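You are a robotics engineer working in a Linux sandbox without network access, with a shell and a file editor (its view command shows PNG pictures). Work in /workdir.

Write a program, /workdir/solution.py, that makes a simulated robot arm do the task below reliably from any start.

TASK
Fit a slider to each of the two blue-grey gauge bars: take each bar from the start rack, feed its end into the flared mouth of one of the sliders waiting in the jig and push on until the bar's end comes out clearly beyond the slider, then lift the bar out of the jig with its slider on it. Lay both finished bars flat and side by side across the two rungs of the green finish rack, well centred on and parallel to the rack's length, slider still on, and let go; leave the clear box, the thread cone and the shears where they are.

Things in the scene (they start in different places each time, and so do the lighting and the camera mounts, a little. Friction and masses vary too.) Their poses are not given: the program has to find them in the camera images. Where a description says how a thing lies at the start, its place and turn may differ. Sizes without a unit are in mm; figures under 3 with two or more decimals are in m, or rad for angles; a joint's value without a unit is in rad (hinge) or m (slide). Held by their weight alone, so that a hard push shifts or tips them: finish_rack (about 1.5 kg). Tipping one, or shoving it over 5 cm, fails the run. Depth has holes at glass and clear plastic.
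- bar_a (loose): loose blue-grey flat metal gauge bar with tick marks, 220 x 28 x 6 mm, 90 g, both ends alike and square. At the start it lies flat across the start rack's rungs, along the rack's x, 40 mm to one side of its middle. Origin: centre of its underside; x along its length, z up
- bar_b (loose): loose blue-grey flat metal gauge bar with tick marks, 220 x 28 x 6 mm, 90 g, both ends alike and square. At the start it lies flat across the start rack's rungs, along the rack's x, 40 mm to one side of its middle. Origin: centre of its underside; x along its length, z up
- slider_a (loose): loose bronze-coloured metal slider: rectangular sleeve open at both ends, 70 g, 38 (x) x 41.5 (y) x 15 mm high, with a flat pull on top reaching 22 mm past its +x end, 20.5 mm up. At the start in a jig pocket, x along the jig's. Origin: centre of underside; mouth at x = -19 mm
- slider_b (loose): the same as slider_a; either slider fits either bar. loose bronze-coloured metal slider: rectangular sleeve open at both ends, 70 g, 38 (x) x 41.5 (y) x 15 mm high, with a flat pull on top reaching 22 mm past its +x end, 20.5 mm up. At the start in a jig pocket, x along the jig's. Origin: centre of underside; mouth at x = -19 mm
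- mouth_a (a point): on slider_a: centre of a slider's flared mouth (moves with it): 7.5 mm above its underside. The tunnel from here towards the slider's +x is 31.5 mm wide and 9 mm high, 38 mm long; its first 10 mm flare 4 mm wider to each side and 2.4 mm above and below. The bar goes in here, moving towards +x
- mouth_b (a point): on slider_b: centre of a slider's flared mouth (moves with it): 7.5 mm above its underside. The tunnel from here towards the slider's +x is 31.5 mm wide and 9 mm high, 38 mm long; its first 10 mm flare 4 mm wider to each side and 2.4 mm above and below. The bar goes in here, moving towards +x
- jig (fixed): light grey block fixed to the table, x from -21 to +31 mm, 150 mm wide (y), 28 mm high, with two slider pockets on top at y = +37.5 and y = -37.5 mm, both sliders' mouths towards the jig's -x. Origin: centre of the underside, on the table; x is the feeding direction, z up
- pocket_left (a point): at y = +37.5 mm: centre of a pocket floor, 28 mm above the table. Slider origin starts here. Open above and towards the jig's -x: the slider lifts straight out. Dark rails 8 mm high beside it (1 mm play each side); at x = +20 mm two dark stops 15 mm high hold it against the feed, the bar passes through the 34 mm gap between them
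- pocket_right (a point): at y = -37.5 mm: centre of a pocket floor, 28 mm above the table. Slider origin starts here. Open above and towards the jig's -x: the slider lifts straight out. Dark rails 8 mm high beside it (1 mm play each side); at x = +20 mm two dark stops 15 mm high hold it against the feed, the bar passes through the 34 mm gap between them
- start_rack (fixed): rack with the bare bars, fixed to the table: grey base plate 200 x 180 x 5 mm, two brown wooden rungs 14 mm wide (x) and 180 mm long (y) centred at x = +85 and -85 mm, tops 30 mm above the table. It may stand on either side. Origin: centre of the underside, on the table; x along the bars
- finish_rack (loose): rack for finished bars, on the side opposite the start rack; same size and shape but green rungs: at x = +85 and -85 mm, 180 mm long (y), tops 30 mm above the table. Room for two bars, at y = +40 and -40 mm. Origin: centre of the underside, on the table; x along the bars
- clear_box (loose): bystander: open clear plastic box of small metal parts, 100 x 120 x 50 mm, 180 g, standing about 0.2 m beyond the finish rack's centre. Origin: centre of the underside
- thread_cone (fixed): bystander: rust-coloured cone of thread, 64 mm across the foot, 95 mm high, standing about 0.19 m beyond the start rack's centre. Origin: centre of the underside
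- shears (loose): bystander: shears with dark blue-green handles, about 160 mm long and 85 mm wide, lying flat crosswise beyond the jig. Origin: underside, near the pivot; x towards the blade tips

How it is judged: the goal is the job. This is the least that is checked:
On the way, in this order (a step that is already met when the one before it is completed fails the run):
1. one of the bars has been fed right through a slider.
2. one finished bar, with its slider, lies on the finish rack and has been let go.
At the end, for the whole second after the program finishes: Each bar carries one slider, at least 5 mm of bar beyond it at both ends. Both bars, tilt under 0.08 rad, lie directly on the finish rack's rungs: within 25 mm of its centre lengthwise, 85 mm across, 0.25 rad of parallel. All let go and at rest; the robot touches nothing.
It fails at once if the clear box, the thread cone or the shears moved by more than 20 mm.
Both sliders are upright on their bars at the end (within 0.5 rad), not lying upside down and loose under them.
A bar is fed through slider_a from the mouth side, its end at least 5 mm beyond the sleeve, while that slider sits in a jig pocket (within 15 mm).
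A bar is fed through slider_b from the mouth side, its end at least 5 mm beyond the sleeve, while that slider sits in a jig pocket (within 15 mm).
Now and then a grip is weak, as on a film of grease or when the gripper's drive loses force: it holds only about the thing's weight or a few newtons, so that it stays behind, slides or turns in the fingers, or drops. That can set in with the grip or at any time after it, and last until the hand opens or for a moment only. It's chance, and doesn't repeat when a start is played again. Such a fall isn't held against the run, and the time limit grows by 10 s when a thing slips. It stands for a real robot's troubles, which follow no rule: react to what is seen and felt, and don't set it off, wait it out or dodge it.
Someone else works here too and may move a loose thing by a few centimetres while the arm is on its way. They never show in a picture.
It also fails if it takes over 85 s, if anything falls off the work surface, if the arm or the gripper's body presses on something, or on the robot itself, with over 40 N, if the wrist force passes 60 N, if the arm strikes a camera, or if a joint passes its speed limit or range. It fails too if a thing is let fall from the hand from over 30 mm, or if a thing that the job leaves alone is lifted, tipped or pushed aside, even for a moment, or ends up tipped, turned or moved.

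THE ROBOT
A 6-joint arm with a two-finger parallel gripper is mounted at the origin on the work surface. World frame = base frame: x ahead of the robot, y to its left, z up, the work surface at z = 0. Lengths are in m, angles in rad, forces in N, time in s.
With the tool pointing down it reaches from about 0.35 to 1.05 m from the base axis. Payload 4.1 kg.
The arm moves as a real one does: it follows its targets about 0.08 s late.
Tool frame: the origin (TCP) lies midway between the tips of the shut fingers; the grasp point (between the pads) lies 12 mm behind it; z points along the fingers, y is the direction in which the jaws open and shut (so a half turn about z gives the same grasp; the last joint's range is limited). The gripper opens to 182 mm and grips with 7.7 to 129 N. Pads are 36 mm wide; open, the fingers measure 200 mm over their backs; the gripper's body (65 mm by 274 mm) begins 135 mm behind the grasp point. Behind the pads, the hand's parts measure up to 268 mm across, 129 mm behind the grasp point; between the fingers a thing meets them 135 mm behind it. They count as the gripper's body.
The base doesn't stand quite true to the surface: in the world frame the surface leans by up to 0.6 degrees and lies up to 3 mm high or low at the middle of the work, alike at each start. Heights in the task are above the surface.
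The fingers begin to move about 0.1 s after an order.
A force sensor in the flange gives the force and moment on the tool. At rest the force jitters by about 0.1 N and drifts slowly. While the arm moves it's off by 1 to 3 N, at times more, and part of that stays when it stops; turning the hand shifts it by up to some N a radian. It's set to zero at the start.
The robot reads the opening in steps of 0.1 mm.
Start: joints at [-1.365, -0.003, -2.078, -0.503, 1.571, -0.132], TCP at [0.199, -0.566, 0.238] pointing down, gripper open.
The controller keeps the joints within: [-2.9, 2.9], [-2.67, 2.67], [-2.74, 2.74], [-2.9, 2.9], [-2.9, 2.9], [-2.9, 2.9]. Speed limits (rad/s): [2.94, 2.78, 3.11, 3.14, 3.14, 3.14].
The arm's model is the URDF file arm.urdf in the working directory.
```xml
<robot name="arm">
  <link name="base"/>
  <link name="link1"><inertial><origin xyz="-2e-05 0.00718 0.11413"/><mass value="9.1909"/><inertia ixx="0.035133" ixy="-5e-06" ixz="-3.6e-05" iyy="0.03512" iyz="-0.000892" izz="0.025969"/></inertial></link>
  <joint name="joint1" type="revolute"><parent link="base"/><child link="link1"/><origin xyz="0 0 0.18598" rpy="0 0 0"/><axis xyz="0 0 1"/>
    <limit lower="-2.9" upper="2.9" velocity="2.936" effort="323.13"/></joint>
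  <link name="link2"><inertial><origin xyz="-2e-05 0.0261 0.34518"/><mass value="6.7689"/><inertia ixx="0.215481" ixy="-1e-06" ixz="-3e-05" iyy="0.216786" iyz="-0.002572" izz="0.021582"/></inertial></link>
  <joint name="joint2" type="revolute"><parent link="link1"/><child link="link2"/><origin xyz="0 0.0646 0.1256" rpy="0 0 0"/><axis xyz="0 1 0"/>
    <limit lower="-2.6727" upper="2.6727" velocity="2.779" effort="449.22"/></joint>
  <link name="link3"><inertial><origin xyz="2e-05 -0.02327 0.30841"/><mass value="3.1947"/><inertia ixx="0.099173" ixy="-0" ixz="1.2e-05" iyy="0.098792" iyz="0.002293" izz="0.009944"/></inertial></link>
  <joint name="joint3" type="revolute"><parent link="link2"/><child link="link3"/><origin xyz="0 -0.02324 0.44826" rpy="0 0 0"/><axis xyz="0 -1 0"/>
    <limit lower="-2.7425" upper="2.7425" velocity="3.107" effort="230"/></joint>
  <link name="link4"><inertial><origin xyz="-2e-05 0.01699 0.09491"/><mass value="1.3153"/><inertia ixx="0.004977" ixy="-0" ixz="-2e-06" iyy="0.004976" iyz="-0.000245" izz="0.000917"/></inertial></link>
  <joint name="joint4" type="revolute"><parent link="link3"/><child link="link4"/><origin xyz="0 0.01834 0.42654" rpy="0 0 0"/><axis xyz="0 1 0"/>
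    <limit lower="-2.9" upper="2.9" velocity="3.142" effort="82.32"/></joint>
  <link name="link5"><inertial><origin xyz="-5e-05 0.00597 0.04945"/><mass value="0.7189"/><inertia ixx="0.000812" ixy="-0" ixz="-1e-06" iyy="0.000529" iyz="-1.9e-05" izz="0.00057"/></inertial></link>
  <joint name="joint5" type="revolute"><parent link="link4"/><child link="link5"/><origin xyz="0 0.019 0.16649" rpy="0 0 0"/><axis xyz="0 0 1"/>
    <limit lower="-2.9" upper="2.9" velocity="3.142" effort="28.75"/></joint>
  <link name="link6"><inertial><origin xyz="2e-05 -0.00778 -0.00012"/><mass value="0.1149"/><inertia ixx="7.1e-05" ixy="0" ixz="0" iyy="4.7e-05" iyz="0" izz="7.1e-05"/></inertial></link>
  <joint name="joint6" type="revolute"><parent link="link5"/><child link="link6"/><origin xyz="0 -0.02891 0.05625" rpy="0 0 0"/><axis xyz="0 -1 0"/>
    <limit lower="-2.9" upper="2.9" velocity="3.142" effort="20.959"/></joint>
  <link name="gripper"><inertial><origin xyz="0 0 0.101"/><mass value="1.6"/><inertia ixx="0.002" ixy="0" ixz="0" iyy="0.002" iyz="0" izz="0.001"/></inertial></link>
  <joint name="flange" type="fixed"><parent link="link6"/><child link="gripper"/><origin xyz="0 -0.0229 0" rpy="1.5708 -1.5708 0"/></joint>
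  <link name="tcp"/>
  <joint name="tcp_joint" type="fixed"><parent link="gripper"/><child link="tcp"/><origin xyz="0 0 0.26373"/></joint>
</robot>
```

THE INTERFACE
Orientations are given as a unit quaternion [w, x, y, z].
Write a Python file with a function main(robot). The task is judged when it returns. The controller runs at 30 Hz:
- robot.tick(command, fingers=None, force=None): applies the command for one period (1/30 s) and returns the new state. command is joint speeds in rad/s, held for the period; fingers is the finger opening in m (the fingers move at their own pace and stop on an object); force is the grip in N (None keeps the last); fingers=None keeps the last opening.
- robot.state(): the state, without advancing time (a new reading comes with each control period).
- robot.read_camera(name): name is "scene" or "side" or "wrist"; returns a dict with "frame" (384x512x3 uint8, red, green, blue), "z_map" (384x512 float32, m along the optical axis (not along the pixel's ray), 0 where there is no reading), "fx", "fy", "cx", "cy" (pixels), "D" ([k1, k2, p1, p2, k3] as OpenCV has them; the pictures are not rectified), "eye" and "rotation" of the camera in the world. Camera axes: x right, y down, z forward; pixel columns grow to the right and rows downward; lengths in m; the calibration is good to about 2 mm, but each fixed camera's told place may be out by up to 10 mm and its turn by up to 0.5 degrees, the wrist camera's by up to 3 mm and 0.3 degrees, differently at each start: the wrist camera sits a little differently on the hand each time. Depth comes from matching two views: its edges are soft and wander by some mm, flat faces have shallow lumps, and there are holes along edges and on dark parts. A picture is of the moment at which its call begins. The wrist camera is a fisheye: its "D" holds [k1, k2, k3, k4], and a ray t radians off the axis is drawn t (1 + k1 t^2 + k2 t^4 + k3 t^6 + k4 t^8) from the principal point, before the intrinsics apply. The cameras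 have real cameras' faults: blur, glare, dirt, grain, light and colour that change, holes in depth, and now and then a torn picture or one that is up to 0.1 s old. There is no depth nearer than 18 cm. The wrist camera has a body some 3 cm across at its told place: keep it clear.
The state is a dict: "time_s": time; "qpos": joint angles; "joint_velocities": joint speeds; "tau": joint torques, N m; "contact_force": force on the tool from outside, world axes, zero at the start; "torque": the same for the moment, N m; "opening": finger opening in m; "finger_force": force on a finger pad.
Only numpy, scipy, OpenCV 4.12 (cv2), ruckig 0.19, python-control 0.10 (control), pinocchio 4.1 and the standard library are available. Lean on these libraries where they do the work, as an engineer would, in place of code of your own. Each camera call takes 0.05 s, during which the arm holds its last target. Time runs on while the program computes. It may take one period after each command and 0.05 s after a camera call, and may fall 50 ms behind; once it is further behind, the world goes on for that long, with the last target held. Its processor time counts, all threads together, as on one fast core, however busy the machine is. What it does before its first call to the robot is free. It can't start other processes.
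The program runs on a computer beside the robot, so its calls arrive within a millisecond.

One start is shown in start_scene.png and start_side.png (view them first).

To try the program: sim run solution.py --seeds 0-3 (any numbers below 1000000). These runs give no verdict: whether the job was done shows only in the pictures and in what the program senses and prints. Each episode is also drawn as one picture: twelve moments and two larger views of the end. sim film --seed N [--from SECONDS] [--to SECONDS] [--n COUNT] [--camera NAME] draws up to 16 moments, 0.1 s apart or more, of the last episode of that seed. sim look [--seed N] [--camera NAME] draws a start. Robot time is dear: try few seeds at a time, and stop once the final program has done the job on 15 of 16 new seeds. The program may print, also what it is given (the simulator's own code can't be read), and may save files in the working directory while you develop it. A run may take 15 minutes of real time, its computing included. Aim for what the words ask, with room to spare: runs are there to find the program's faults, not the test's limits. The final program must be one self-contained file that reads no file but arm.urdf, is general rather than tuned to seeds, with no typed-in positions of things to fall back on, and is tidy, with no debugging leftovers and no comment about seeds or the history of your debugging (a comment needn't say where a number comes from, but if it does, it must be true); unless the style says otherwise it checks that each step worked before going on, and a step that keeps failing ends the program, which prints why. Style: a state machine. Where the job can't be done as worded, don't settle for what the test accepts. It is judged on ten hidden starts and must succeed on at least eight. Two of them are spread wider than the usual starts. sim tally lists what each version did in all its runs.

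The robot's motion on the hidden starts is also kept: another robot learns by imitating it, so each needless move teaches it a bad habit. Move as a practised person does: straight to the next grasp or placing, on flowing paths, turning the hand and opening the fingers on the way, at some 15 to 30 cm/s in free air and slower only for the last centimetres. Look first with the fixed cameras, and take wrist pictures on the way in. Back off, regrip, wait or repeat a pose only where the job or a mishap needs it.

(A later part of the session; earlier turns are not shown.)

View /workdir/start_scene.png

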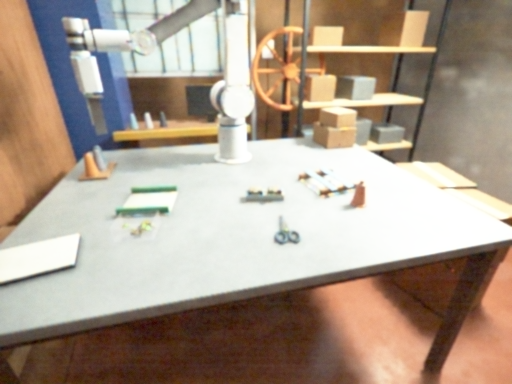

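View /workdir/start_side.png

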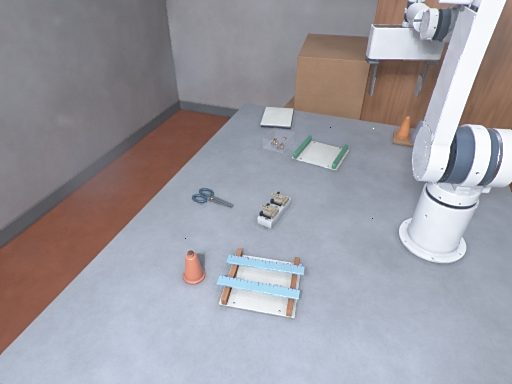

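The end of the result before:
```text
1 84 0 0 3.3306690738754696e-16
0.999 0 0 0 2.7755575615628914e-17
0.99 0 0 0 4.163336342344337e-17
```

```bash
cd /workdir; python3 - <<'E'
import sys;sys.path.insert(0,'dev')
from ed import Ed
e=Ed()
e.rep('''        result = self.ruckig.update(self.plan, self.next)
        self.next.pass_to_input(self.plan)
''','''        result = self.ruckig.update(self.plan, self.next)
        self.next.pass_to_input(self.plan)
        # Replanning from exactly on a limit can make Ruckig miss the quickest profile.
        self.plan.current_velocity = np.multiply(self.plan.current_velocity, 0.99999)
        self.plan.current_acceleration = np.multiply(self.plan.current_acceleration, 0.99999)
''')
e.rep('''        # Replanning from exactly on a limit can make Ruckig miss the quickest profile.
        self.plan.current_velocity = np.multiply(self.plan.current_velocity, 0.99999)
        self.plan.current_acceleration = np.multiply(self.plan.current_acceleration, 0.99999)
''','')
e.rep('''        plan.current_velocity = change @ plan.current_velocity
        plan.current_acceleration = change @ plan.current_acceleration
''','''        plan.current_velocity = change @ plan.current_velocity
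        plan.current_acceleration = change @ plan.current_acceleration
        self.slacken()
''')
e.rep('''        self.plan.target_velocity = [0, 0, passing, 0, 0]
''','''        self.plan.target_velocity = [0, 0, passing, 0, 0]
        self.slacken()

    def slacken(self):
        """Replanning from exactly on a limit can make Ruckig miss the quickest profile."""
        self.plan.current_velocity = np.multiply(self.plan.current_velocity, 0.999)
        self.plan.current_acceleration = np.multiply(self.plan.current_acceleration, 0.999)
''')
e.save()
E
cat > dev/go.sh <<'E'
#!/bin/bash
sim run ${2:-dev/rec.py} --seeds $1 > /workdir/dev/last.txt; cat /workdir/dev/last.txt >> /workdir/dev/all.txt
python3 - <<'P'
import re
cur=[]
def flush():
    global cur
    if cur:print('   ',' | '.join(cur));cur=[]
for l in open('/workdir/dev/last.txt'):
    t=l.strip()
    if t.startswith(('held','printed')) or 'drawn' in t:continue
    if t.startswith('seen'):cur.append('None' if 'None' in t else 's');continue
    m=re.fullmatch(r'([\d.]+) s  (\w+)',t)
    if m:cur.append(m[2]+' '+m[1]);continue
    if t.startswith('grasp') and t.endswith(' 0 0 0.0'):cur.append('lean '+t.split()[1][:4]);continue
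    if t.startswith('laid'):cur.append(re.sub(r'(\d\.\d{3})\d+',r'\1',re.sub(' +',' ',t)));continue
    flush();print(l.rstrip().replace('(forces smoothed over 0.04 s; joint_speed as a share of its limit)',''))
P
E
chmod +x dev/go.sh; dev/go.sh 7-14
```

```text
seed 7: ran (24.14 s, 0.26 s of it while the program computed)
  peaks : {'wrist_N': 27.28, 'joint_speed': 0.2}
    survey 0.0 | pick 0.3 | lean 0.0 | s | s | align 3.6 | s | s | push 5.2 | place 7.4 | s | s | s | inspect 10.7 | laid [-2.5 39.4 -2.6 0.9 -0.9] 0.051 | pick 11.0 | lean 0.0 | s | s | align 14.9 | s | s | push 16.5 | place 18.7 | s | s | s | inspect 22.0 | laid [ -1.7 -41. -0. 7.1 1.3] 0.051 | laid [-2.8 39.2 -0.1 2.1 2.5] 0.052
     22.8 s  done: both bars lie on the finish rack with their sliders on
    key 80148
seed 8: ran (25.93 s, 0.27 s of it while the program computed)
  peaks : {'wrist_N': 18.11, 'joint_speed': 0.25}
    survey 0.0 | pick 0.3 | lean 0.0 | s | s | align 5.5 | s | s | push 7.8 | place 10.0 | s | s | inspect 12.2 | laid [ -1.6 -40.6 -0.1 3.5 1.6] 0.050 | pick 12.5 | lean 0.0 | s | s | align 16.9 | s | s | push 19.3 | place 21.5 | s | s | s | inspect 23.8 | laid [-2. 39.6 -0.8 1.3 3.7] 0.051 | laid [ -1.5 -40.4 -0.7 16. 0.9] 0.050
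     24.6 s  done: both bars lie on the finish rack with their sliders on
    key 82163
seed 9: ran (23.1 s, 0.25 s of it while the program computed)
  peaks : {'wrist_N': 12.2, 'joint_speed': 0.23}
    survey 0.0 | pick 0.3 | lean 0.15 | s | s | align 3.7 | s | s | push 5.5 | place 7.7 | s | s | inspect 10.2 | laid [-2.9 39.8 -2.6 -2.4 -3.9] 0.051 | pick 10.5 | lean 0.15 | s | s | align 14.4 | s | s | push 16.2 | place 18.4 | s | s | inspect 20.9 | laid [ -2.3 -40.5 0.1 -3.4 -3.3] 0.050 | laid [-2.8 39.6 -0.3 -8.1 -6.3] 0.051
     21.8 s  done: both bars lie on the finish rack with their sliders on
    key 80077
seed 10: ran (25.64 s, 0.26 s of it while the program computed)
  peaks : {'wrist_N': 32.3, 'joint_speed': 0.32}
    survey 0.0 | pick 0.3 | lean 0.0 | s | s | align 5.3 | s | s | push 7.1 | place 9.3 | s | s | inspect 12.2 | laid [ -1.8 -40.4 -0.1 3. 2.2] 0.049 | pick 12.5 | lean 0.0 | s | s | align 16.6 | s | s | push 18.4 | place 20.6 | s | s | inspect 23.4 | laid [-1.9 39.8 0.1 2.2 4.3] 0.049 | laid [ -1.9 -40.2 -0.3 20. 1.7] 0.050
     24.3 s  done: both bars lie on the finish rack with their sliders on
    key 81970
seed 11: ran (24.16 s, 0.23 s of it while the program computed)
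  peaks : {'wrist_N': 35.63, 'joint_speed': 0.36}
    survey 0.0 | pick 0.3 | lean 0.05 | s | s | align 4.7 | s | s | push 7.0 | place 9.2 | s | s | inspect 11.5 | laid [ -2.4 -40.1 0.2 -1.7 3.8] 0.051 | pick 11.8 | lean 0.25 | s | s | align 15.5 | s | s | push 17.8 | place 20.0 | s | s | s | inspect 22.0 | laid [ 0.3 38.4 -0.5 -2.5 0.9] 0.052 | laid [ -2.2 -40.4 -0.4 13.2 2.5] 0.051
     22.9 s  done: both bars lie on the finish rack with their sliders on
    key 82626
seed 12: ran (22.96 s, 0.24 s of it while the program computed)
  peaks : {'wrist_N': 12.7, 'joint_speed': 0.19}
    survey 0.0 | pick 0.3 | lean 0.0 | s | s | align 4.0 | s | s | push 5.7 | place 7.9 | s | s | inspect 10.3 | laid [-1.6 39.3 -2.3 3.4 -1. ] 0.049 | pick 10.7 | lean 0.0 | s | s | align 14.4 | s | s | push 16.1 | place 18.3 | s | s | inspect 20.8 | laid [ -1.3 -40.2 -0. 5.8 -1.1] 0.049 | laid [-1.8 38.5 0.2 3.4 1.1] 0.049
     21.7 s  done: both bars lie on the finish rack with their sliders on
    key 81582
seed 13: ran (23.22 s, 0.25 s of it while the program computed)
  peaks : {'wrist_N': 20.21, 'joint_speed': 0.26}
    survey 0.0 | pick 0.3 | lean 0.05 | s | s | align 3.5 | s | s | push 5.2 | place 7.5 | s | s | inspect 10.0 | laid [-1.8 39.2 -3. -1.5 -7. ] 0.050 | pick 10.3 | None | lean 0.0 | s | s | align 14.5 | s | s | push 16.3 | place 18.5 | s | s | inspect 21.1 | laid [ -1.8 -40. -0.2 -0. -5.8] 0.050 | laid [-2. 38.9 -0.5 -2.6 -6.3] 0.051
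     21.9 s  done: both bars lie on the finish rack with their sliders on
    key 81424
seed 14: ran (23.52 s, 0.24 s of it while the program computed)
  peaks : {'wrist_N': 17.68, 'joint_speed': 0.31}
    survey 0.0 | pick 0.3 | lean 0.0 | s | s | align 3.8 | s | s | push 5.8 | place 8.0 | s | s | inspect 10.3 | laid [-2.7 39.1 -2.3 4.3 -1.9] 0.049 | pick 10.7 | lean 0.0 | s | s | align 14.8 | s | s | push 16.8 | place 19.0 | s | s | inspect 21.3 | laid [ -0.5 -40.6 0.1 6.6 -1.7] 0.051 | laid [-3. 38.9 0.2 5.8 -0.8] 0.049
     22.2 s  done: both bars lie on the finish rack with their sliders on
    key 79786
8 run
```

```bash
cd /workdir; python3 - <<'E'
import sys;sys.path.insert(0,'dev')
from show import *
for k in(82626,81970,80148):
    o=load(k);L=o['log'];F=np.array([l[2]['contact_force'] for l in L]);i=np.abs(np.diff(F,axis=0)).max(1).argmax();print(k)
    for l in L[i-12:i+4]:
        s=l[2];print(' ',round(s['time_s'],2),'%.1f %.1f'%(l[0][2]*1e3,S.KINEMATICS.hand(s['qpos']).translation[2]*1e3),s['contact_force'].round(1),s['opening'])
    for d in o['pics']:
        if d['tag'] in('place','inspect'):
            H=S.KINEMATICS.hand(d['state']['qpos']);pic=S.Picture(S.Camera(d),d,(H*S.frame(.06)).translation,.26);g=pic.points[::3,::3][(pic.valid&(abs(pic.points[...,2])<.03))[::3,::3]]
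            p=S.fit_plane(g,(0,0,np.percentile(g[:,2],25)),(.0025,.002,.002,.0018));x=np.r_[H.translation[:2],1]
            print('  ',d['tag'],round(d['state']['time_s'],1),pic.table[:2]*1e3,'%.1f'%(pic.table@x*1e3),p[:2]*1e3,'%.1f'%(p@x*1e3))
E
```

```text
82626
  21.41 40.6 47.7 [ 2.3  0.2 -0.1] 0.027847999999999998
  21.44 36.4 44.6 [ 1.8 -0.3  0.1] 0.027847999999999998
  21.48 32.7 41.2 [ 2.9  0.  -1.7] 0.027847999999999998
  21.51 29.7 37.6 [ 1.4 -2.1 -1.7] 0.027847999999999998
  21.54 27.6 33.8 [ 2.1 -0.3 -1.5] 0.027847999999999998
  21.57 26.2 30.2 [ 2.8 -0.9 -2.5] 0.027847999999999998
  21.61 25.4 27.3 [ 2.1  0.8 -3.2] 0.027847999999999998
  21.64 24.7 25.3 [ 1.   0.8 -3.8] 0.027847999999999998
  21.68 24.1 24.5 [ 1.6 -0.3 -2.2] 0.027847999999999998
  21.71 23.5 24.2 [ 1.5  0.6 -2.1] 0.027847999999999998
  21.74 22.9 24.3 [ 1.9 -0.  -1.4] 0.027847999999999998
  21.77 22.2 24.5 [ 1.3  0.2 -0.9] 0.027847999999999998
  21.81 21.6 24.4 [1.6 0.1 0.7] 0.027965999999999998
  21.84 21.1 24.2 [-5.5  5.5 36.8] 0.027847999999999998
  21.88 24.3 24.2 [-5.   5.3 44.1] 0.027847999999999998
  21.91 24.5 24.2 [-1.8  1.9 27.7] 0.027847999999999998
   place 10.1 [-7.6602 -4.8787] -2.2 [-3.8577 -1.6111] -3.2
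   place 10.5 [-4.6482 -1.0864] -3.3 [-4.4209 -1.1109] -3.3
   inspect 11.7 [-4.0362 -1.1081] -3.3 [-4.0072 -1.182 ] -3.3
   place 20.8 [-13.0128  -9.2187] 0.2 [-3.0801 -0.8876] -2.2
   place 21.1 [-6.2464 -3.98  ] -1.6 [-2.6348 -0.8588] -2.4
   place 21.3 [-4.8621 -2.5765] -1.9 [-3.3678 -1.0564] -2.3
   inspect 22.3 [-5.843  -2.4713] -1.7 [-3.3346 -0.5869] -2.3
81970
  11.62 22.1 28.6 [ 0.8 -2.5 -1.5] 0.027847999999999998
  11.66 20.5 25.0 [ 0.9 -1.7 -3.2] 0.027847999999999998
  11.69 19.5 22.1 [ 0.6 -2.2 -2.8] 0.027847999999999998
  11.72 18.8 19.9 [ 0.7 -2.1 -2.4] 0.027847999999999998
  11.76 18.2 18.6 [ 0.3 -1.5 -2.5] 0.027847999999999998
  11.79 17.6 18.0 [ 0.2 -0.7 -3. ] 0.027847999999999998
  11.82 17.0 18.1 [ 0.9 -1.4 -1.5] 0.027847999999999998
  11.86 16.4 18.3 [ 0.4 -2.1 -0.2] 0.027847999999999998
  11.89 15.7 18.4 [ 0.5 -1.4 -0.9] 0.027847999999999998
  11.93 15.1 18.0 [ 0.7 -1.5 -1.1] 0.027847999999999998
  11.96 14.8 17.3 [ 1.3 -1.9 -1.2] 0.027847999999999998
  11.99 14.7 16.3 [ 1.7 -2.5 -1. ] 0.027847999999999998
  12.03 14.7 15.2 [ 0.8 -1.7 -1.8] 0.027847999999999998
  12.06 14.7 15.0 [-5.4  3.3 38.9] 0.027847999999999998
  12.09 14.7 15.1 [-1.5  0.5 17.9] 0.027847999999999998
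  12.12 14.7 15.1 [-1.8  0.6 17.7] 0.027847999999999998
   place 10.7 [-4.9211 -0.0621] -2.7 [-2.8091  3.3843] -3.4
   place 11.2 [-2.9622  4.0492] -3.7 [-2.8101  4.0176] -3.7
   inspect 12.5 [-2.9935  4.4806] -3.6 [-2.8375  4.4697] -3.6
   place 22.2 [-5.6757 -2.071 ] -2.2 [-2.588   3.2349] -3.3
   place 22.5 [-2.4149  3.7657] -3.5 [-2.1874  4.0412] -3.6
   inspect 23.7 [-3.1093  3.1279] -3.2 [-2.6607  4.0952] -3.4
80148
  21.43 28.7 34.2 [-2.2  0.9 -2. ] 0.027847999999999998
  21.46 27.1 31.0 [-2.5  0.9 -1.9] 0.027847999999999998
  21.49 26.2 28.3 [-3.1  0.6 -2.1] 0.027847999999999998
  21.52 25.5 26.4 [-2.   0.3 -3. ] 0.027847999999999998
  21.56 24.9 25.1 [-1.8  1.1 -2.5] 0.027847999999999998
  21.59 24.3 24.4 [-2.1  0.6 -2.8] 0.027847999999999998
  21.62 23.6 24.1 [-2.6  0.9 -2.6] 0.027847999999999998
  21.66 23.0 24.1 [-2.5  1.1 -2.4] 0.027847999999999998
  21.69 22.4 24.3 [-2.1  0.9 -0.8] 0.027847999999999998
  21.73 21.8 24.2 [-1.7  0.1 -0.8] 0.027847999999999998
  21.76 21.4 23.7 [-1.8  0.8 -1.1] 0.027847999999999998
  21.79 21.4 22.9 [-1.3  0.5 -0.8] 0.027847999999999998
  21.82 21.4 21.9 [-4.  -0.2  9.2] 0.027847999999999998
  21.86 22.0 21.9 [-10.1  -2.3  38. ] 0.027847999999999998
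  21.89 22.2 21.9 [-6.2 -0.8 24.3] 0.027847999999999998
  21.93 22.5 22.0 [-1.7  0.6 -0.4] 0.027847999999999998
   place 8.8 [-1.1322 -2.8387] 2.9 [-0.8326 -2.5169] 2.9
   place 9.1 [ -5.1753 -12.5168] 4.9 [-0.4031 -2.5493] 2.9
   place 9.7 [ -4.5175 -10.0848] 4.5 [-0.3202 -2.0097] 2.8
   inspect 11.0 [ -4.9707 -11.5771] 4.7 [-0.2743 -2.1027] 2.8
   place 20.0 [-1.444  -1.9971] 2.4 [-1.292  -2.1456] 2.4
   place 20.4 [-1.4215 -2.3213] 2.6 [-1.3003 -2.3485] 2.6
   place 21.0 [-0.9839 -2.2256] 2.5 [-0.8964 -2.3152] 2.5
   inspect 22.3 [-0.9685 -1.9663] 2.4 [-0.9596 -1.856 ] 2.4
```

```bash
cd /workdir; python3 - <<'E'
import sys;sys.path.insert(0,'dev')
from ed import Ed
e=Ed()
e.rep("def __init__(self, camera, shot, centre, radius):","def __init__(self, camera, shot, centre, radius):")
e.rep("self.table = fit_plane(ground, (0, 0, np.percentile(ground[:, 2], 35)), (0.008, 0.004, 0.003, 0.0025))",
'''# Seen from near by, the table is told from a rack's base plate by narrow bands.
        bands = (0.0025, 0.002, 0.002, 0.0018) if camera.fisheye else (0.010, 0.006, 0.004, 0.004)
        self.table = fit_plane(ground, (0, 0, np.percentile(ground[:, 2], 25)), bands)''')
e.rep("LAY, FEEL = 0.018, 0.004                    # m/s at which a held bar, and the bare fingertips, may touch down\n","FEEL = 0.004                                # m/s; any faster, fingertips meet the table too hard\n")
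e.rep(" = self.plan.target_velocity = np.zeros(5)"," = np.zeros(5)")
e.rep("self.plan.synchronization, self.plan.target_velocity = Synchronization.No, np.zeros(5)","self.plan.synchronization = Synchronization.No")
e.between("    def vertically(self","    def slacken",'''    def vertically(self, z, speed=GENTLE, acceleration=0.9):
        plan = self.plan
        plan.target_position = np.r_[plan.target_position[:2], z, plan.target_position[3:]]
        plan.max_velocity = np.r_[plan.max_velocity[:2], speed, plan.max_velocity[3:]]
        plan.max_acceleration = [0.7, 0.5, acceleration, 2.5, 1.5]
        self.slacken()

    def sink(self, z):
        """Aim down at a height, braking as softly as still stops there."""
        trajectory = Trajectory(5)
        for acceleration in (0.25, 0.35, 0.5, 0.7, 0.9):
            self.vertically(z, GENTLE, acceleration)
            self.ruckig.calculate(self.plan, trajectory)
            if trajectory.position_extrema[2].min > z - 1e-5:
                break

''')
e.between('    def land(self','    def step(self','''    def land(self, z, feel=0.0):
        """Go down to a height, feeling the way over the given last stretch; stop there or on touching."""
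        calm = self.force[2]

        def touching():
            return self.position[2] < z + feel + 0.003 and self.force[2] > calm + 6.0

        self.sink(z + feel)
        self.run(until=lambda: self.drop < 0.002)
        self.watch = None
        self.run(until=touching)
        if feel:
            self.vertically(z, FEEL)
            self.run(until=touching)
        if touching():
            self.freeze()
            self.vertically(self.position[2] + 0.0007)

''')
e.rep("arm.land(goal.translation[2], 0.007, FEEL)","arm.land(goal.translation[2], feel=0.006)")
e.rep("Ruckig, Synchronization","Ruckig, Synchronization, Trajectory")
e.rep('''        self.plan.max_acceleration = [0.7, 0.5, 0.9, 2.5, 1.5]
''','')
e.rep('''15.0, 10.0]
        self.freeze()
''','''15.0, 10.0]
        self.freeze()
        self.vertically(self.position[2])
''')
e.rep('''                arm.vertically(z)
                self.guard(10.0''','''                arm.sink(z)
                self.guard(10.0''')
e.rep("arm.land(goal.translation[2] - 0.0005)","arm.land(goal.translation[2])")
e.rep("self.finish * frame(-setback, self.free_slot())","self.finish * frame(-setback, self.free_slot(), 0.0004)")
e.rep("picture.level(x, y, RACKED_HEIGHT, yaw))\n\n        goal","picture.level(x, y, RACKED_HEIGHT + 0.0004, yaw))\n\n        goal")
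e.rep("arm.vertically(goal.translation[2] + 0.0025)","arm.sink(goal.translation[2] + 0.002)")
e.save()
E
dev/go.sh 15-22
```

```text
seed 15: ran (24.72 s, 0.24 s of it while the program computed)
  peaks : {'wrist_N': 3.93, 'joint_speed': 0.38}
    survey 0.0 | pick 0.3 | lean 0.0 | s | s | align 5.4 | s | s | push 7.1 | place 9.3 | s | s | inspect 11.8 | laid [ -2.6 -41.3 0. 10.1 7.5] 0.050 | pick 12.1 | lean 0.0 | s | s | align 16.2 | s | s | push 17.9 | place 20.1 | s | s | inspect 22.5 | laid [-1.8 38.5 0.2 8. 6. ] 0.048 | laid [ -2.4 -41.4 0.1 10.8 7.1] 0.049
     23.4 s  done: both bars lie on the finish rack with their sliders on
    key 81043
seed 16: ran (30.0 s, 0.23 s of it while the program computed)
  peaks : {'wrist_N': 10.62, 'joint_speed': 0.42}
    survey 0.0 | pick 0.3 | lean 0.0 | s | s | s | align 4.3 | s | s | push 6.3 | place 8.6 | s | s | inspect 10.8 | laid [-1.9 39.5 -0. -3.5 -1.3] 0.050 | pick 11.1 | lean 0.0 | s | s | align 15.2 | s | s | push 17.2
     21.1 s  push failed: the bar has slipped on being lifted
    search 21.1 | lean 0.0 | pick 22.4 | s | s | push 25.1 | place 25.6 | s | s | inspect 27.9 | laid [ -1.2 -40.6 0.1 8.5 -0.4] 0.050 | laid [-1.5 38.9 -0.2 1.5 -0.8] 0.050
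     28.7 s  done: both bars lie on the finish rack with their sliders on
    key 78627
seed 17: ran (25.59 s, 0.24 s of it while the program computed)
  peaks : {'wrist_N': 4.0, 'joint_speed': 0.22}
    survey 0.0 | pick 0.3 | lean 0.15 | s | s | align 5.2 | s | s | push 7.5 | place 9.7 | s | s | inspect 12.2 | laid [ -0.9 -41.4 -0.1 5.3 -0.3] 0.050 | pick 12.5 | lean 0.1 | s | s | align 16.6 | s | s | push 18.9 | place 21.1 | s | s | inspect 23.4 | laid [-1.7 39.1 -0.1 1.4 -0.6] 0.051 | laid [ -0.9 -40.6 0.1 13.2 2. ] 0.050
     24.3 s  done: both bars lie on the finish rack with their sliders on
    key 78574
seed 18: ran (25.32 s, 0.23 s of it while the program computed)
  peaks : {'wrist_N': 4.43, 'joint_speed': 0.21}
    survey 0.0 | pick 0.3 | lean 0.25 | s | s | align 3.5 | s | s | push 5.7 | place 7.9 | s | s | s | inspect 11.5 | laid [-2.6 40.5 -0.1 -0.7 -2.8] 0.050 | pick 11.9 | lean 0.25 | s | s | align 16.2 | s | s | push 18.3 | place 20.5 | s | s | inspect 23.2 | laid [ -2.4 -41. -0.2 -1.9 -1.4] 0.050 | laid [-2.5 39.5 0.2 -0.7 1.9] 0.050
     24.0 s  done: both bars lie on the finish rack with their sliders on
    key 81486
seed 19: ran (30.71 s, 0.23 s of it while the program computed)
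  peaks : {'wrist_N': 4.96, 'joint_speed': 0.48}
    survey 0.0 | pick 0.3 | lean 0.1 | s | s | align 3.8 | s | s | push 5.7
      9.5 s  push failed: the bar has slipped on being lifted
    search 9.5 | lean 0.0 | pick 10.8 | s | s | push 13.6 | place 14.2 | s | s | inspect 17.1 | laid [-1.9 38.9 -0.1 -0.5 -7.9] 0.051 | pick 17.4 | lean 0.05 | s | s | align 21.8 | s | s | push 23.5 | place 25.7 | s | s | inspect 28.6 | laid [ -1.2 -40.4 0.1 7.6 -5.4] 0.052 | laid [-1.9 38.6 0.1 3. -3.5] 0.051
     29.4 s  done: both bars lie on the finish rack with their sliders on
    key 80289
seed 20: ran (25.09 s, 0.24 s of it while the program computed)
  peaks : {'wrist_N': 3.83, 'joint_speed': 0.22}
    survey 0.0 | pick 0.3 | lean 0.1 | s | s | align 3.4 | s | s | push 6.2 | place 8.4 | s | s | inspect 10.6 | laid [-2.2 40. -0. -9. 0.5] 0.051 | pick 10.9 | lean 0.2 | s | s | align 15.8 | s | s | push 18.6 | place 20.8 | s | s | inspect 23.0 | laid [ -2.6 -40. 0.1 0.3 2.5] 0.051 | laid [-2.4 39.4 -0.2 -9.9 -1.7] 0.050
     23.8 s  done: both bars lie on the finish rack with their sliders on
    key 79089
seed 21: ran (26.27 s, 0.25 s of it while the program computed)
  peaks : {'wrist_N': 4.1, 'joint_speed': 0.27}
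    survey 0.0 | pick 0.3 | lean 0.0 | s | s | align 5.2 | s | s | push 7.7 | place 9.9 | s | s | inspect 12.4 | laid [ -3.1 -41. -0.1 2.9 1.6] 0.051 | pick 12.7 | lean 0.0 | s | s | align 17.1 | s | s | push 19.6 | place 21.8 | s | s | inspect 24.1 | laid [-0.9 38.9 -0.3 7.8 1.5] 0.050 | laid [ -3.1 -40.1 0.1 3.9 4.5] 0.051
     25.0 s  done: both bars lie on the finish rack with their sliders on
    key 79616
seed 22: ran (24.67 s, 0.24 s of it while the program computed)
  peaks : {'wrist_N': 4.13, 'joint_speed': 0.19}
    survey 0.0 | pick 0.3 | lean 0.0 | s | s | align 3.8 | s | s | push 5.5 | place 7.8 | s | s | inspect 10.7 | laid [-2.2 39.9 0.1 6. -4.3] 0.050 | pick 11.1 | lean 0.0 | s | s | align 15.5 | s | s | push 17.5 | place 19.7 | s | s | inspect 22.5 | laid [ -2. -39.7 0.4 2.3 -3.5] 0.048 | laid [-2.1 40.2 0.2 -6. -3.2] 0.051
     23.4 s  done: both bars lie on the finish rack with their sliders on
    key 80475
8 run
```

```bash
cd /workdir; grep -A32 "seed 19: ran" dev/last.txt | cut -c1-90; python3 dev/show.py 78627,80289 0 99; python3 - <<'E'
import sys;sys.path.insert(0,'dev')
from show import *
a,b=load(78627),load(80289)
sheet([d for d in a['pics'] if 19<d['state']['time_s']<26]+[d for d in b['pics'] if 7.5<d['state']['time_s']<14.5],'pics/s.png');curves(a,18.5,27)
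E
python3 dev/t3.py 78627 | tail -18; sim film --seed 16 --from 19 --to 26 --n 12 --camera side
```

View /workdir/pics/s.png

View /workdir/pics/p.png

```text
seed 19: ran (30.71 s, 0.23 s of it while the program computed)
  peaks (forces smoothed over 0.04 s; joint_speed as a share of its limit): {'wrist_N': 4.
  printed:
      0.0 s  survey
      0.3 s  pick
       grasp 0.1 0 0 0.0
       seen [ 514.2 -234.    19.4 -256.8   99.2]
       seen [ 514.4 -234.    19.5 -261.2   99.1]
       held [ -4.8   1.9  11.5  -3.5 -99.1] None
       held [  -4.9    2.    11.4   -4.  -101.8] None
      3.8 s  align
       held [  -4.6    2.1   11.5   -4.6 -100.5] None
       seen [396.8 -47.   23.4  65.7 100.5]
       held [  -4.9    2.1   11.4   -5.5 -101. ] None
       seen [397.6 -46.4  23.6  59.8 101. ]
       held [  -4.8    2.1   11.4   -6.3 -100. ] None
      5.7 s  push
       held [ -4.9   2.2  11.7  -6.6 -98. ] 0.05000000000000021
       held [ -4.7   2.2   9.7  -6.8 -61.8] 0.05200000000000021
      9.5 s  push failed: the bar has slipped on being lifted
      9.5 s  search
       grasp 0.0 0 0 0.0
     10.8 s  pick
       seen [ 505.4  -40.7   13.4   66.7 -215.7]
       seen [ 502.9  -40.8   12.9   61.8 -221.7]
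       held [-3.6  2.2 13.7 -6.8  3.4] 0.05000000000000021
     13.6 s  push
       held [-3.8  2.2 13.6 -6.8  1.8] 0.05100000000000021
       held [-3.6  2.2 13.7 -7.2  4.2] 0.05000000000000021
     14.2 s  place
       held [-3.6  2.2 13.5 -7.6  0.1] 0.05100000000000021
       seen [ 4.226e+02  4.242e+02  2.080e+01  3.410e+01 -1.000e-01]
       held [-3.7  2.3 13.6 -7.7  0.9] 0.05200000000000021
pick      13.5 12ms [[2.5, -50.8, -57.2, -2.0, 5.4]] [None] 
pick      13.8 12ms [[-4.1, -7.3, -55.8, -4.5, 1.2]] [None] 
pick      14.8 13ms [[-5.4, 1.0, 13.4, -1.6, 0.2]] [None] 
pick      15.1 14ms [[-5.4, 0.9, 13.3, -2.5, -1.9]] [None] 
align     16.5 17ms [[-5.5, 1.1, 13.5, -1.8, 0.6]] [None] jig [ 635.    13.2   35.8 -130. ]
align     16.8 18ms [[-5.7, 1.1, 13.3, -3.4, -1.5]] [None] jig [ 635.4   12.7   36.  -130. ]
align     17.2 18ms [[-5.6, 0.9, 13.4, -2.8, -0.7]] [None] jig [ 635.6   12.6   36.2 -130. ]
push      19.1 19ms [[-5.4, 0.9, 13.4, -1.8, -1.2]] [(50, 1)] 
push      19.4 19ms [[-5.7, 1.0, 11.7, -1.3, 34.2]] [(52, 1)] 
search    22.3 12ms [[28.9, -0.1, -122.8, 1.6, -209.6]] [(50, 1)] 
pick      22.5 15ms [[27.3, -0.2, -122.0, 0.4, -207.8]] [(50, 1)] 
pick      22.9 15ms [[-8.6, -1.4, -70.9, 1.5, -105.6]] [(50, 1)] 
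pick      24.1 20ms [[-5.6, 1.1, 13.4, -4.3, -5.0]] [(49, 1)] 
push      25.2 15ms [[-5.7, 1.0, 13.6, -2.2, 0.4]] [(49, 1)] 
push      25.6 18ms [[-5.7, 0.9, 13.4, -2.6, -3.2]] [(50, 1)] 
place     26.8 18ms [[-5.6, 1.0, 13.5, -1.3, -0.9]] [(50, 1), (51, 1)] rack [443.1 298.9  34.5 221.5]
place     27.1 18ms [[-5.7, 0.9, 13.5, -1.6, 0.3]] [(49, 1), (51, 1)] rack [444.2 298.   34.7 220.4]
inspect   28.1 19ms [[-4.1, 0.9, 7.4, 0.6, -5.7]] [(50, 1), (50, 1)] rack [443.4 298.5  34.8 214.9]
picture: /workdir/pics/part_2_16.png
```

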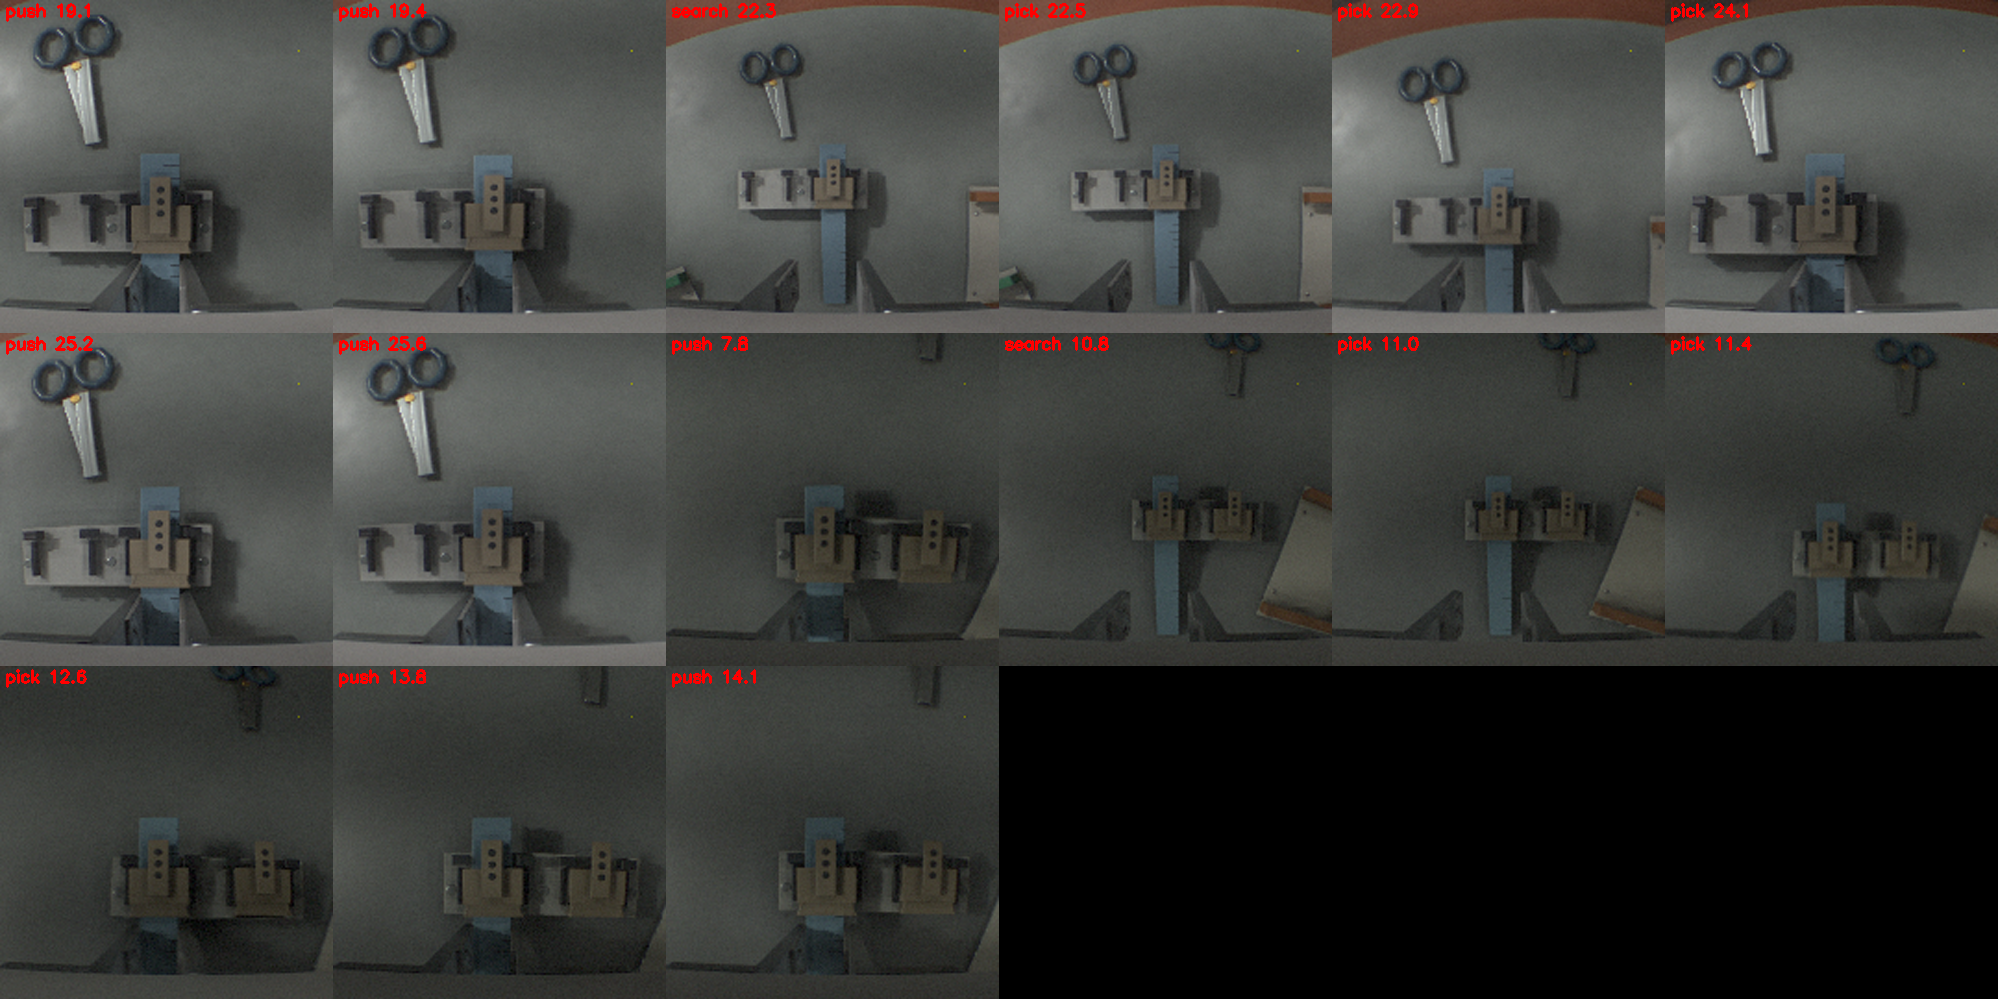

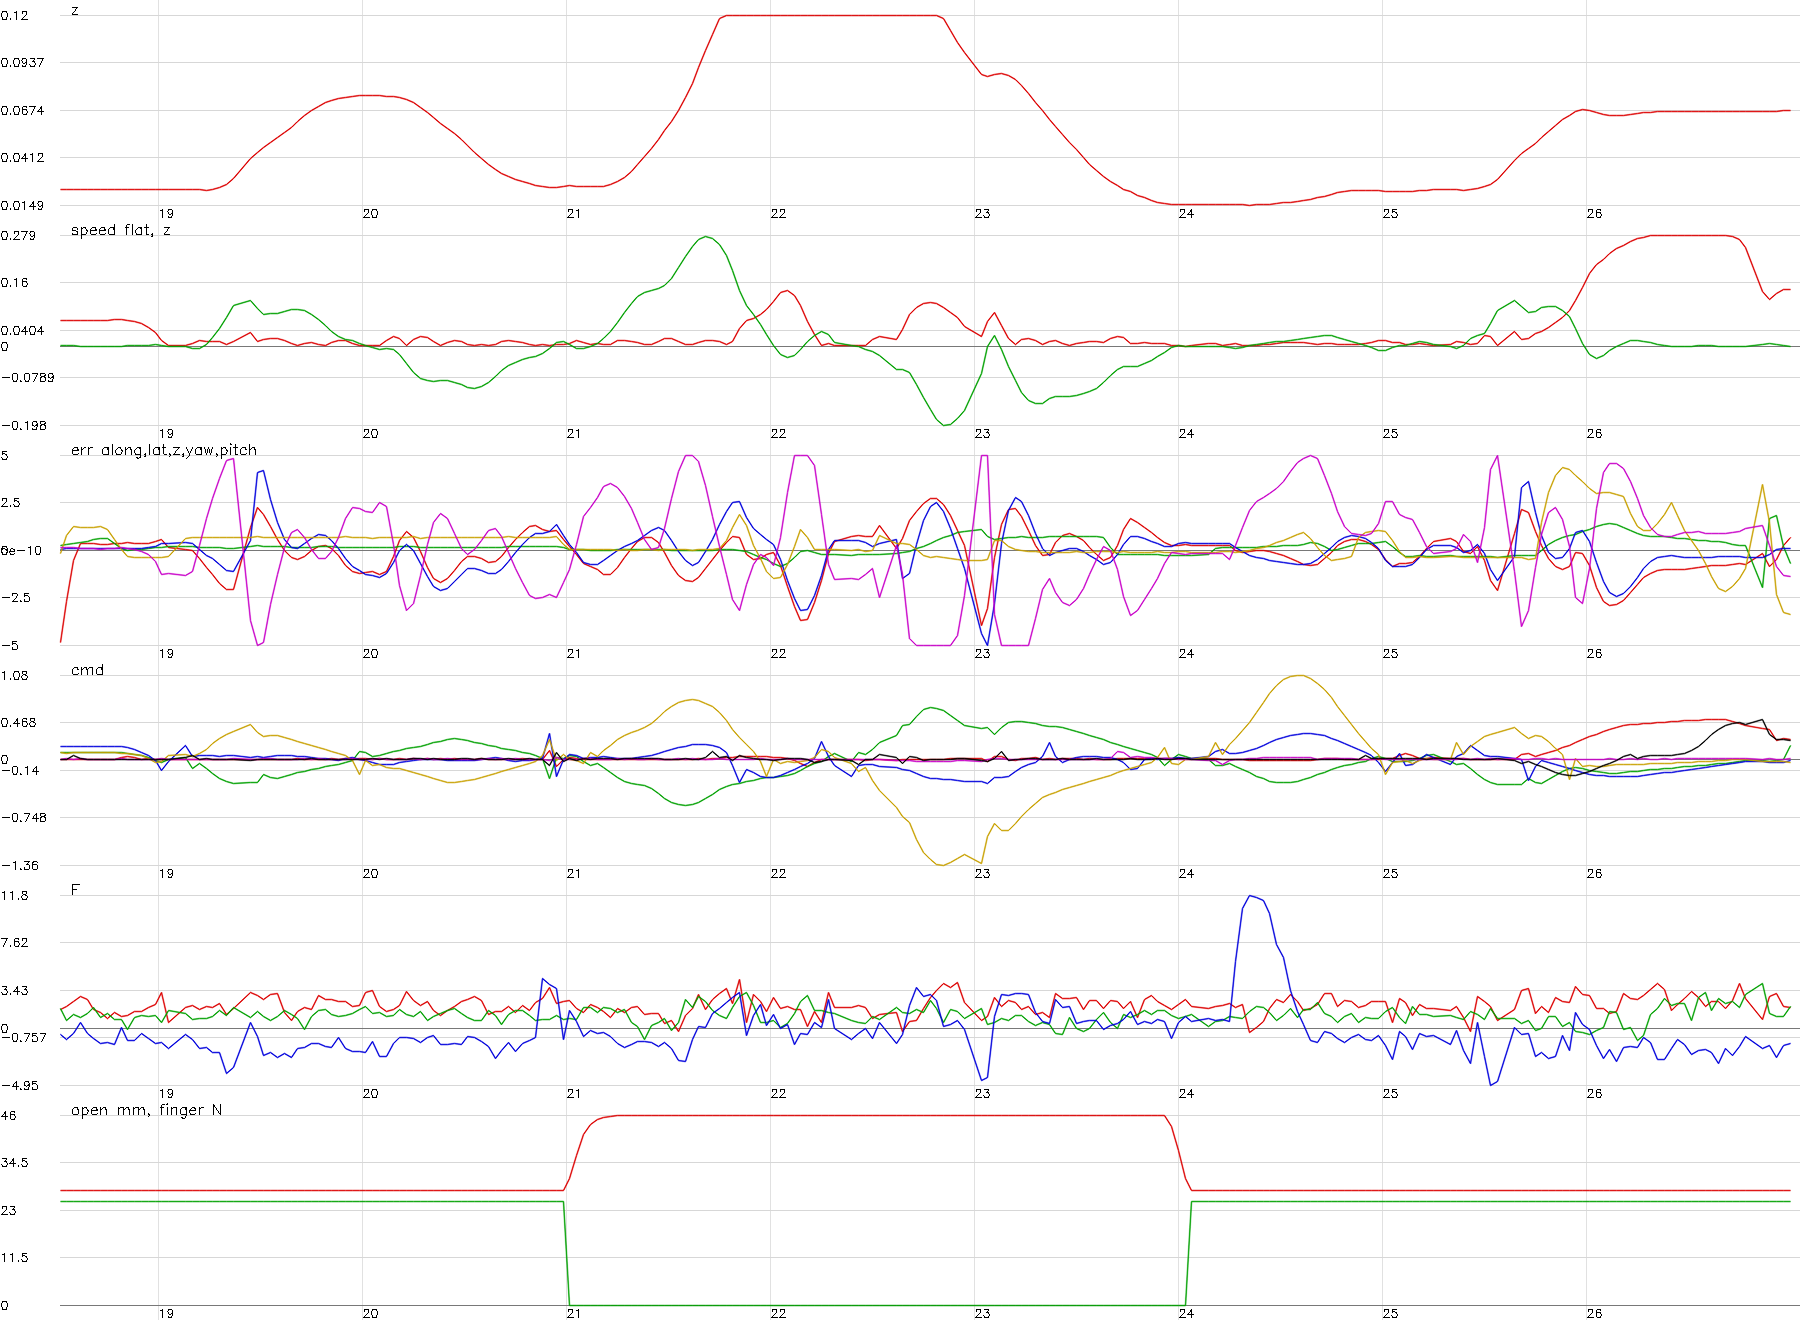

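```bash
cd /workdir; python3 - <<'E'
import sys;sys.path.insert(0,'dev')
from ed import Ed
e=Ed()
e.rep('''        trajectory = Trajectory(5)
''','''        self.vertically(z)
        self.run(until=lambda: self.plan.current_velocity[2] <= 0)
        trajectory = Trajectory(5)
''')
e.rep("np.clip(sinking, 0.03, FAST) if","np.clip(sinking, 0.03, GENTLE) if")
e.rep('''        q = self.kinematics.joints(hand, self.q, rounds=12)
''','''        x, y, _, yaw, _ = coords(hand)
        swing = np.arctan2(y, x) - np.arctan2(self.position[1], self.position[0])
        q = self.kinematics.joints(hand, self.q + (swing, 0, 0, 0, 0, swing - yaw + self.position[3]), rounds=8)
''')
e.rep('''            self.let_go()
            raise Mishap("the bar has slipped during the feed", "search")
''','''            raise Mishap("the bar has slipped during the feed", "regrip")
''')
e.rep('''            arm.land(z)
            self.let_go()
            raise Mishap("the bar has slipped on being lifted", "search")
''','''            arm.land(z)
            raise Mishap("the bar has slipped on being lifted", "regrip")
''')
e.rep('''        self.arm.land(goal.translation[2])
        self.let_go()
        self.rise()
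        return "pick"
''','''        self.arm.land(goal.translation[2])
        return "regrip"

    def regrip(self):
        """Let go of the bar where it rests. In the jig nothing holds up its tail, so that is lowered first."""
        arm = self.arm
        if self.in_pocket(arm.hand * self.held.pose):
            tail_down = self.lane(0) * frame(z=0.001, pitch=-0.14 - self.tail_up) * frame(-self.behind_slider())
            self.guard(20.0, "search")
            arm.ease_to(self.hand_to_lay(tail_down))
        self.let_go()
        self.rise()
        return "pick"
''')
e.rep("After a mishap: back_out, restage or search.","After a mishap: back_out, restage, regrip or search.")
e.rep('''        self.bar = bar
        self.grasp = self.choose_grasp(picture)
''','''        self.bar = bar
        self.finish = find_finish_rack(picture, self.finish) or self.finish
        if self.well_laid(bar):
            return "inspect"
        self.grasp = self.choose_grasp(picture)
''')
e.save()
E
mk(){ printf "import sys;sys.path.insert(0,'/workdir/dev')\nimport inject\nmain=inject.make($2)\n" > dev/$1.py; }
mk ia "[('place',0,0.35,6,.034),('place',1,1.25,6,.034)]"
mk ib "[('align',0,1.15,6,.034),('align',1,0.4,6,.034)]"
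cat > dev/ic.py <<'E'
import sys;sys.path.insert(0,'/workdir/dev')
import rec
S=rec.S;orig=S.Job.slipped;done=set()
def slipped(self):
    f=sys._getframe(1).f_code.co_name
    if f=='lift' and self.held.slider is not None and self.finished==0 and 0 not in done:done.add(0);return True
    return orig(self)
S.Job.slipped=slipped
push=S.Job.push
def short(self):
    if self.finished==0:return push(self)
    fe=S.Job.feed_end;lim=S.SLIDER_LIMIT;S.Job.feed_end=lambda s:.084;S.SLIDER_LIMIT=.09
    try:return push(self)
    finally:S.Job.feed_end=fe;S.SLIDER_LIMIT=lim
S.Job.push=short
def main(robot):rec.go(robot)
E
dev/go.sh 12 dev/ia.py; dev/go.sh 9 dev/ib.py; dev/go.sh 14 dev/ic.py
```

```text
seed 12: ran (34.11 s, 0.23 s of it while the program computed)
  peaks : {'wrist_N': 3.49, 'joint_speed': 0.22}
    survey 0.0 | pick 0.3 | lean 0.0 | s | s | align 4.1 | s | s | push 5.8 | place 8.0
       ### inject ('place', 0, 0.35, 6, 0.034) 8.39
      8.8 s  place failed: the bar has left the fingers
    search 8.8 | laid [ 97. -135.6 -24.2 50.7 -57.7] 0.049
       grasp 0.0 0 0 0.009968184916292417
    pick 10.7 | s | None | s
     15.4 s  pick failed: no bar is to be seen between the fingers
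    search 15.4 | laid [ 95.6 -133.7 -24.1 42.3 -57.7] 0.049
       grasp 0.0 0 0 0.009565935716223892
    pick 17.0 | s | s
     21.1 s  pick failed: no bar is to be seen between the fingers
    search 21.1 | laid [ 95.5 -133.1 -24.3 41.6 -59.3] 0.049
       grasp 0.0 0 0 0.010176502989749741
    pick 22.7 | s | s
     26.7 s  pick failed: no bar is to be seen between the fingers
    search 26.7 | laid [ 95.7 -132.9 -24.2 42.3 -60.2] 0.050
       grasp 0.0 0 0 0.009566701634541033
    pick 28.3 | s | s
     32.3 s  pick failed: no bar is to be seen between the fingers
     32.8 s  giving up in pick: no bar is to be seen between the fingers
    key 81582
1 run
seed 9: ran (34.33 s, 0.22 s of it while the program computed)
  peaks : {'wrist_N': 4.16, 'joint_speed': 0.34}
    survey 0.0 | pick 0.3 | lean 0.15 | s | s | align 3.9 | s
       ### inject ('align', 0, 1.15, 6, 0.034) 5.05
    s
      5.5 s  align failed: the bar has left the fingers
    search 5.5 | laid [-258.5 -217.6 -30.4 -243.3 -3.3] None
       grasp 0.15000000000000002 0 0 0.015127443109833785
    pick 7.3 | s | s | align 11.3 | s | s | push 12.3 | place 14.5 | s | s | inspect 16.9 | laid [-1.6 40.2 0. 1.3 -3.9] 0.050 | pick 17.2 | lean 0.15 | s | s | align 21.3
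       ### inject ('align', 1, 0.4, 6, 0.034) 21.72
     22.1 s  align failed: the bar has left the fingers
    search 22.1 | laid [-2.746e+02 -4.485e+02 -2.000e+00 -2.570e+02 3.000e-01] None | lean 0.15 | pick 24.0 | s | s | align 26.1 | s | s | push 27.6 | place 29.8 | s | s | inspect 32.2 | laid [ -1.9 -41. 0.2 -1.6 -2.6] 0.050 | laid [-1.5 39.1 -0.2 -3.3 -6.3] 0.050
     33.0 s  done: both bars lie on the finish rack with their sliders on
    key 80077
1 run
seed 14: ran (32.61 s, 0.23 s of it while the program computed)
  peaks : {'wrist_N': 5.49, 'joint_speed': 0.31}
    survey 0.0 | pick 0.3 | lean 0.0 | s | s | align 3.9 | s | s | push 6.0
      9.1 s  push failed: the bar has slipped on being lifted
    regrip 9.1 | pick 10.3 | lean 0.0 | s | s | push 12.5 | place 13.1 | s | s | inspect 15.3 | laid [-1.3 39.6 0.2 -5.1 -3. ] 0.049 | pick 15.6 | lean 0.0 | s | s
     20.7 s  pick failed: the bar has slipped on being lifted
    regrip 20.7 | pick 21.2 | lean 0.0 | s | s | align 22.7 | s | s | push 24.8 | place 26.5 | s | s | s | inspect 30.5 | laid [ -3.4 -40.8 0.1 14.3 -7.6] 0.063 | laid [-1.4 38.7 0.2 -2.2 -2.1] 0.049
     31.3 s  done: both bars lie on the finish rack with their sliders on
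    key 79786
1 run
```

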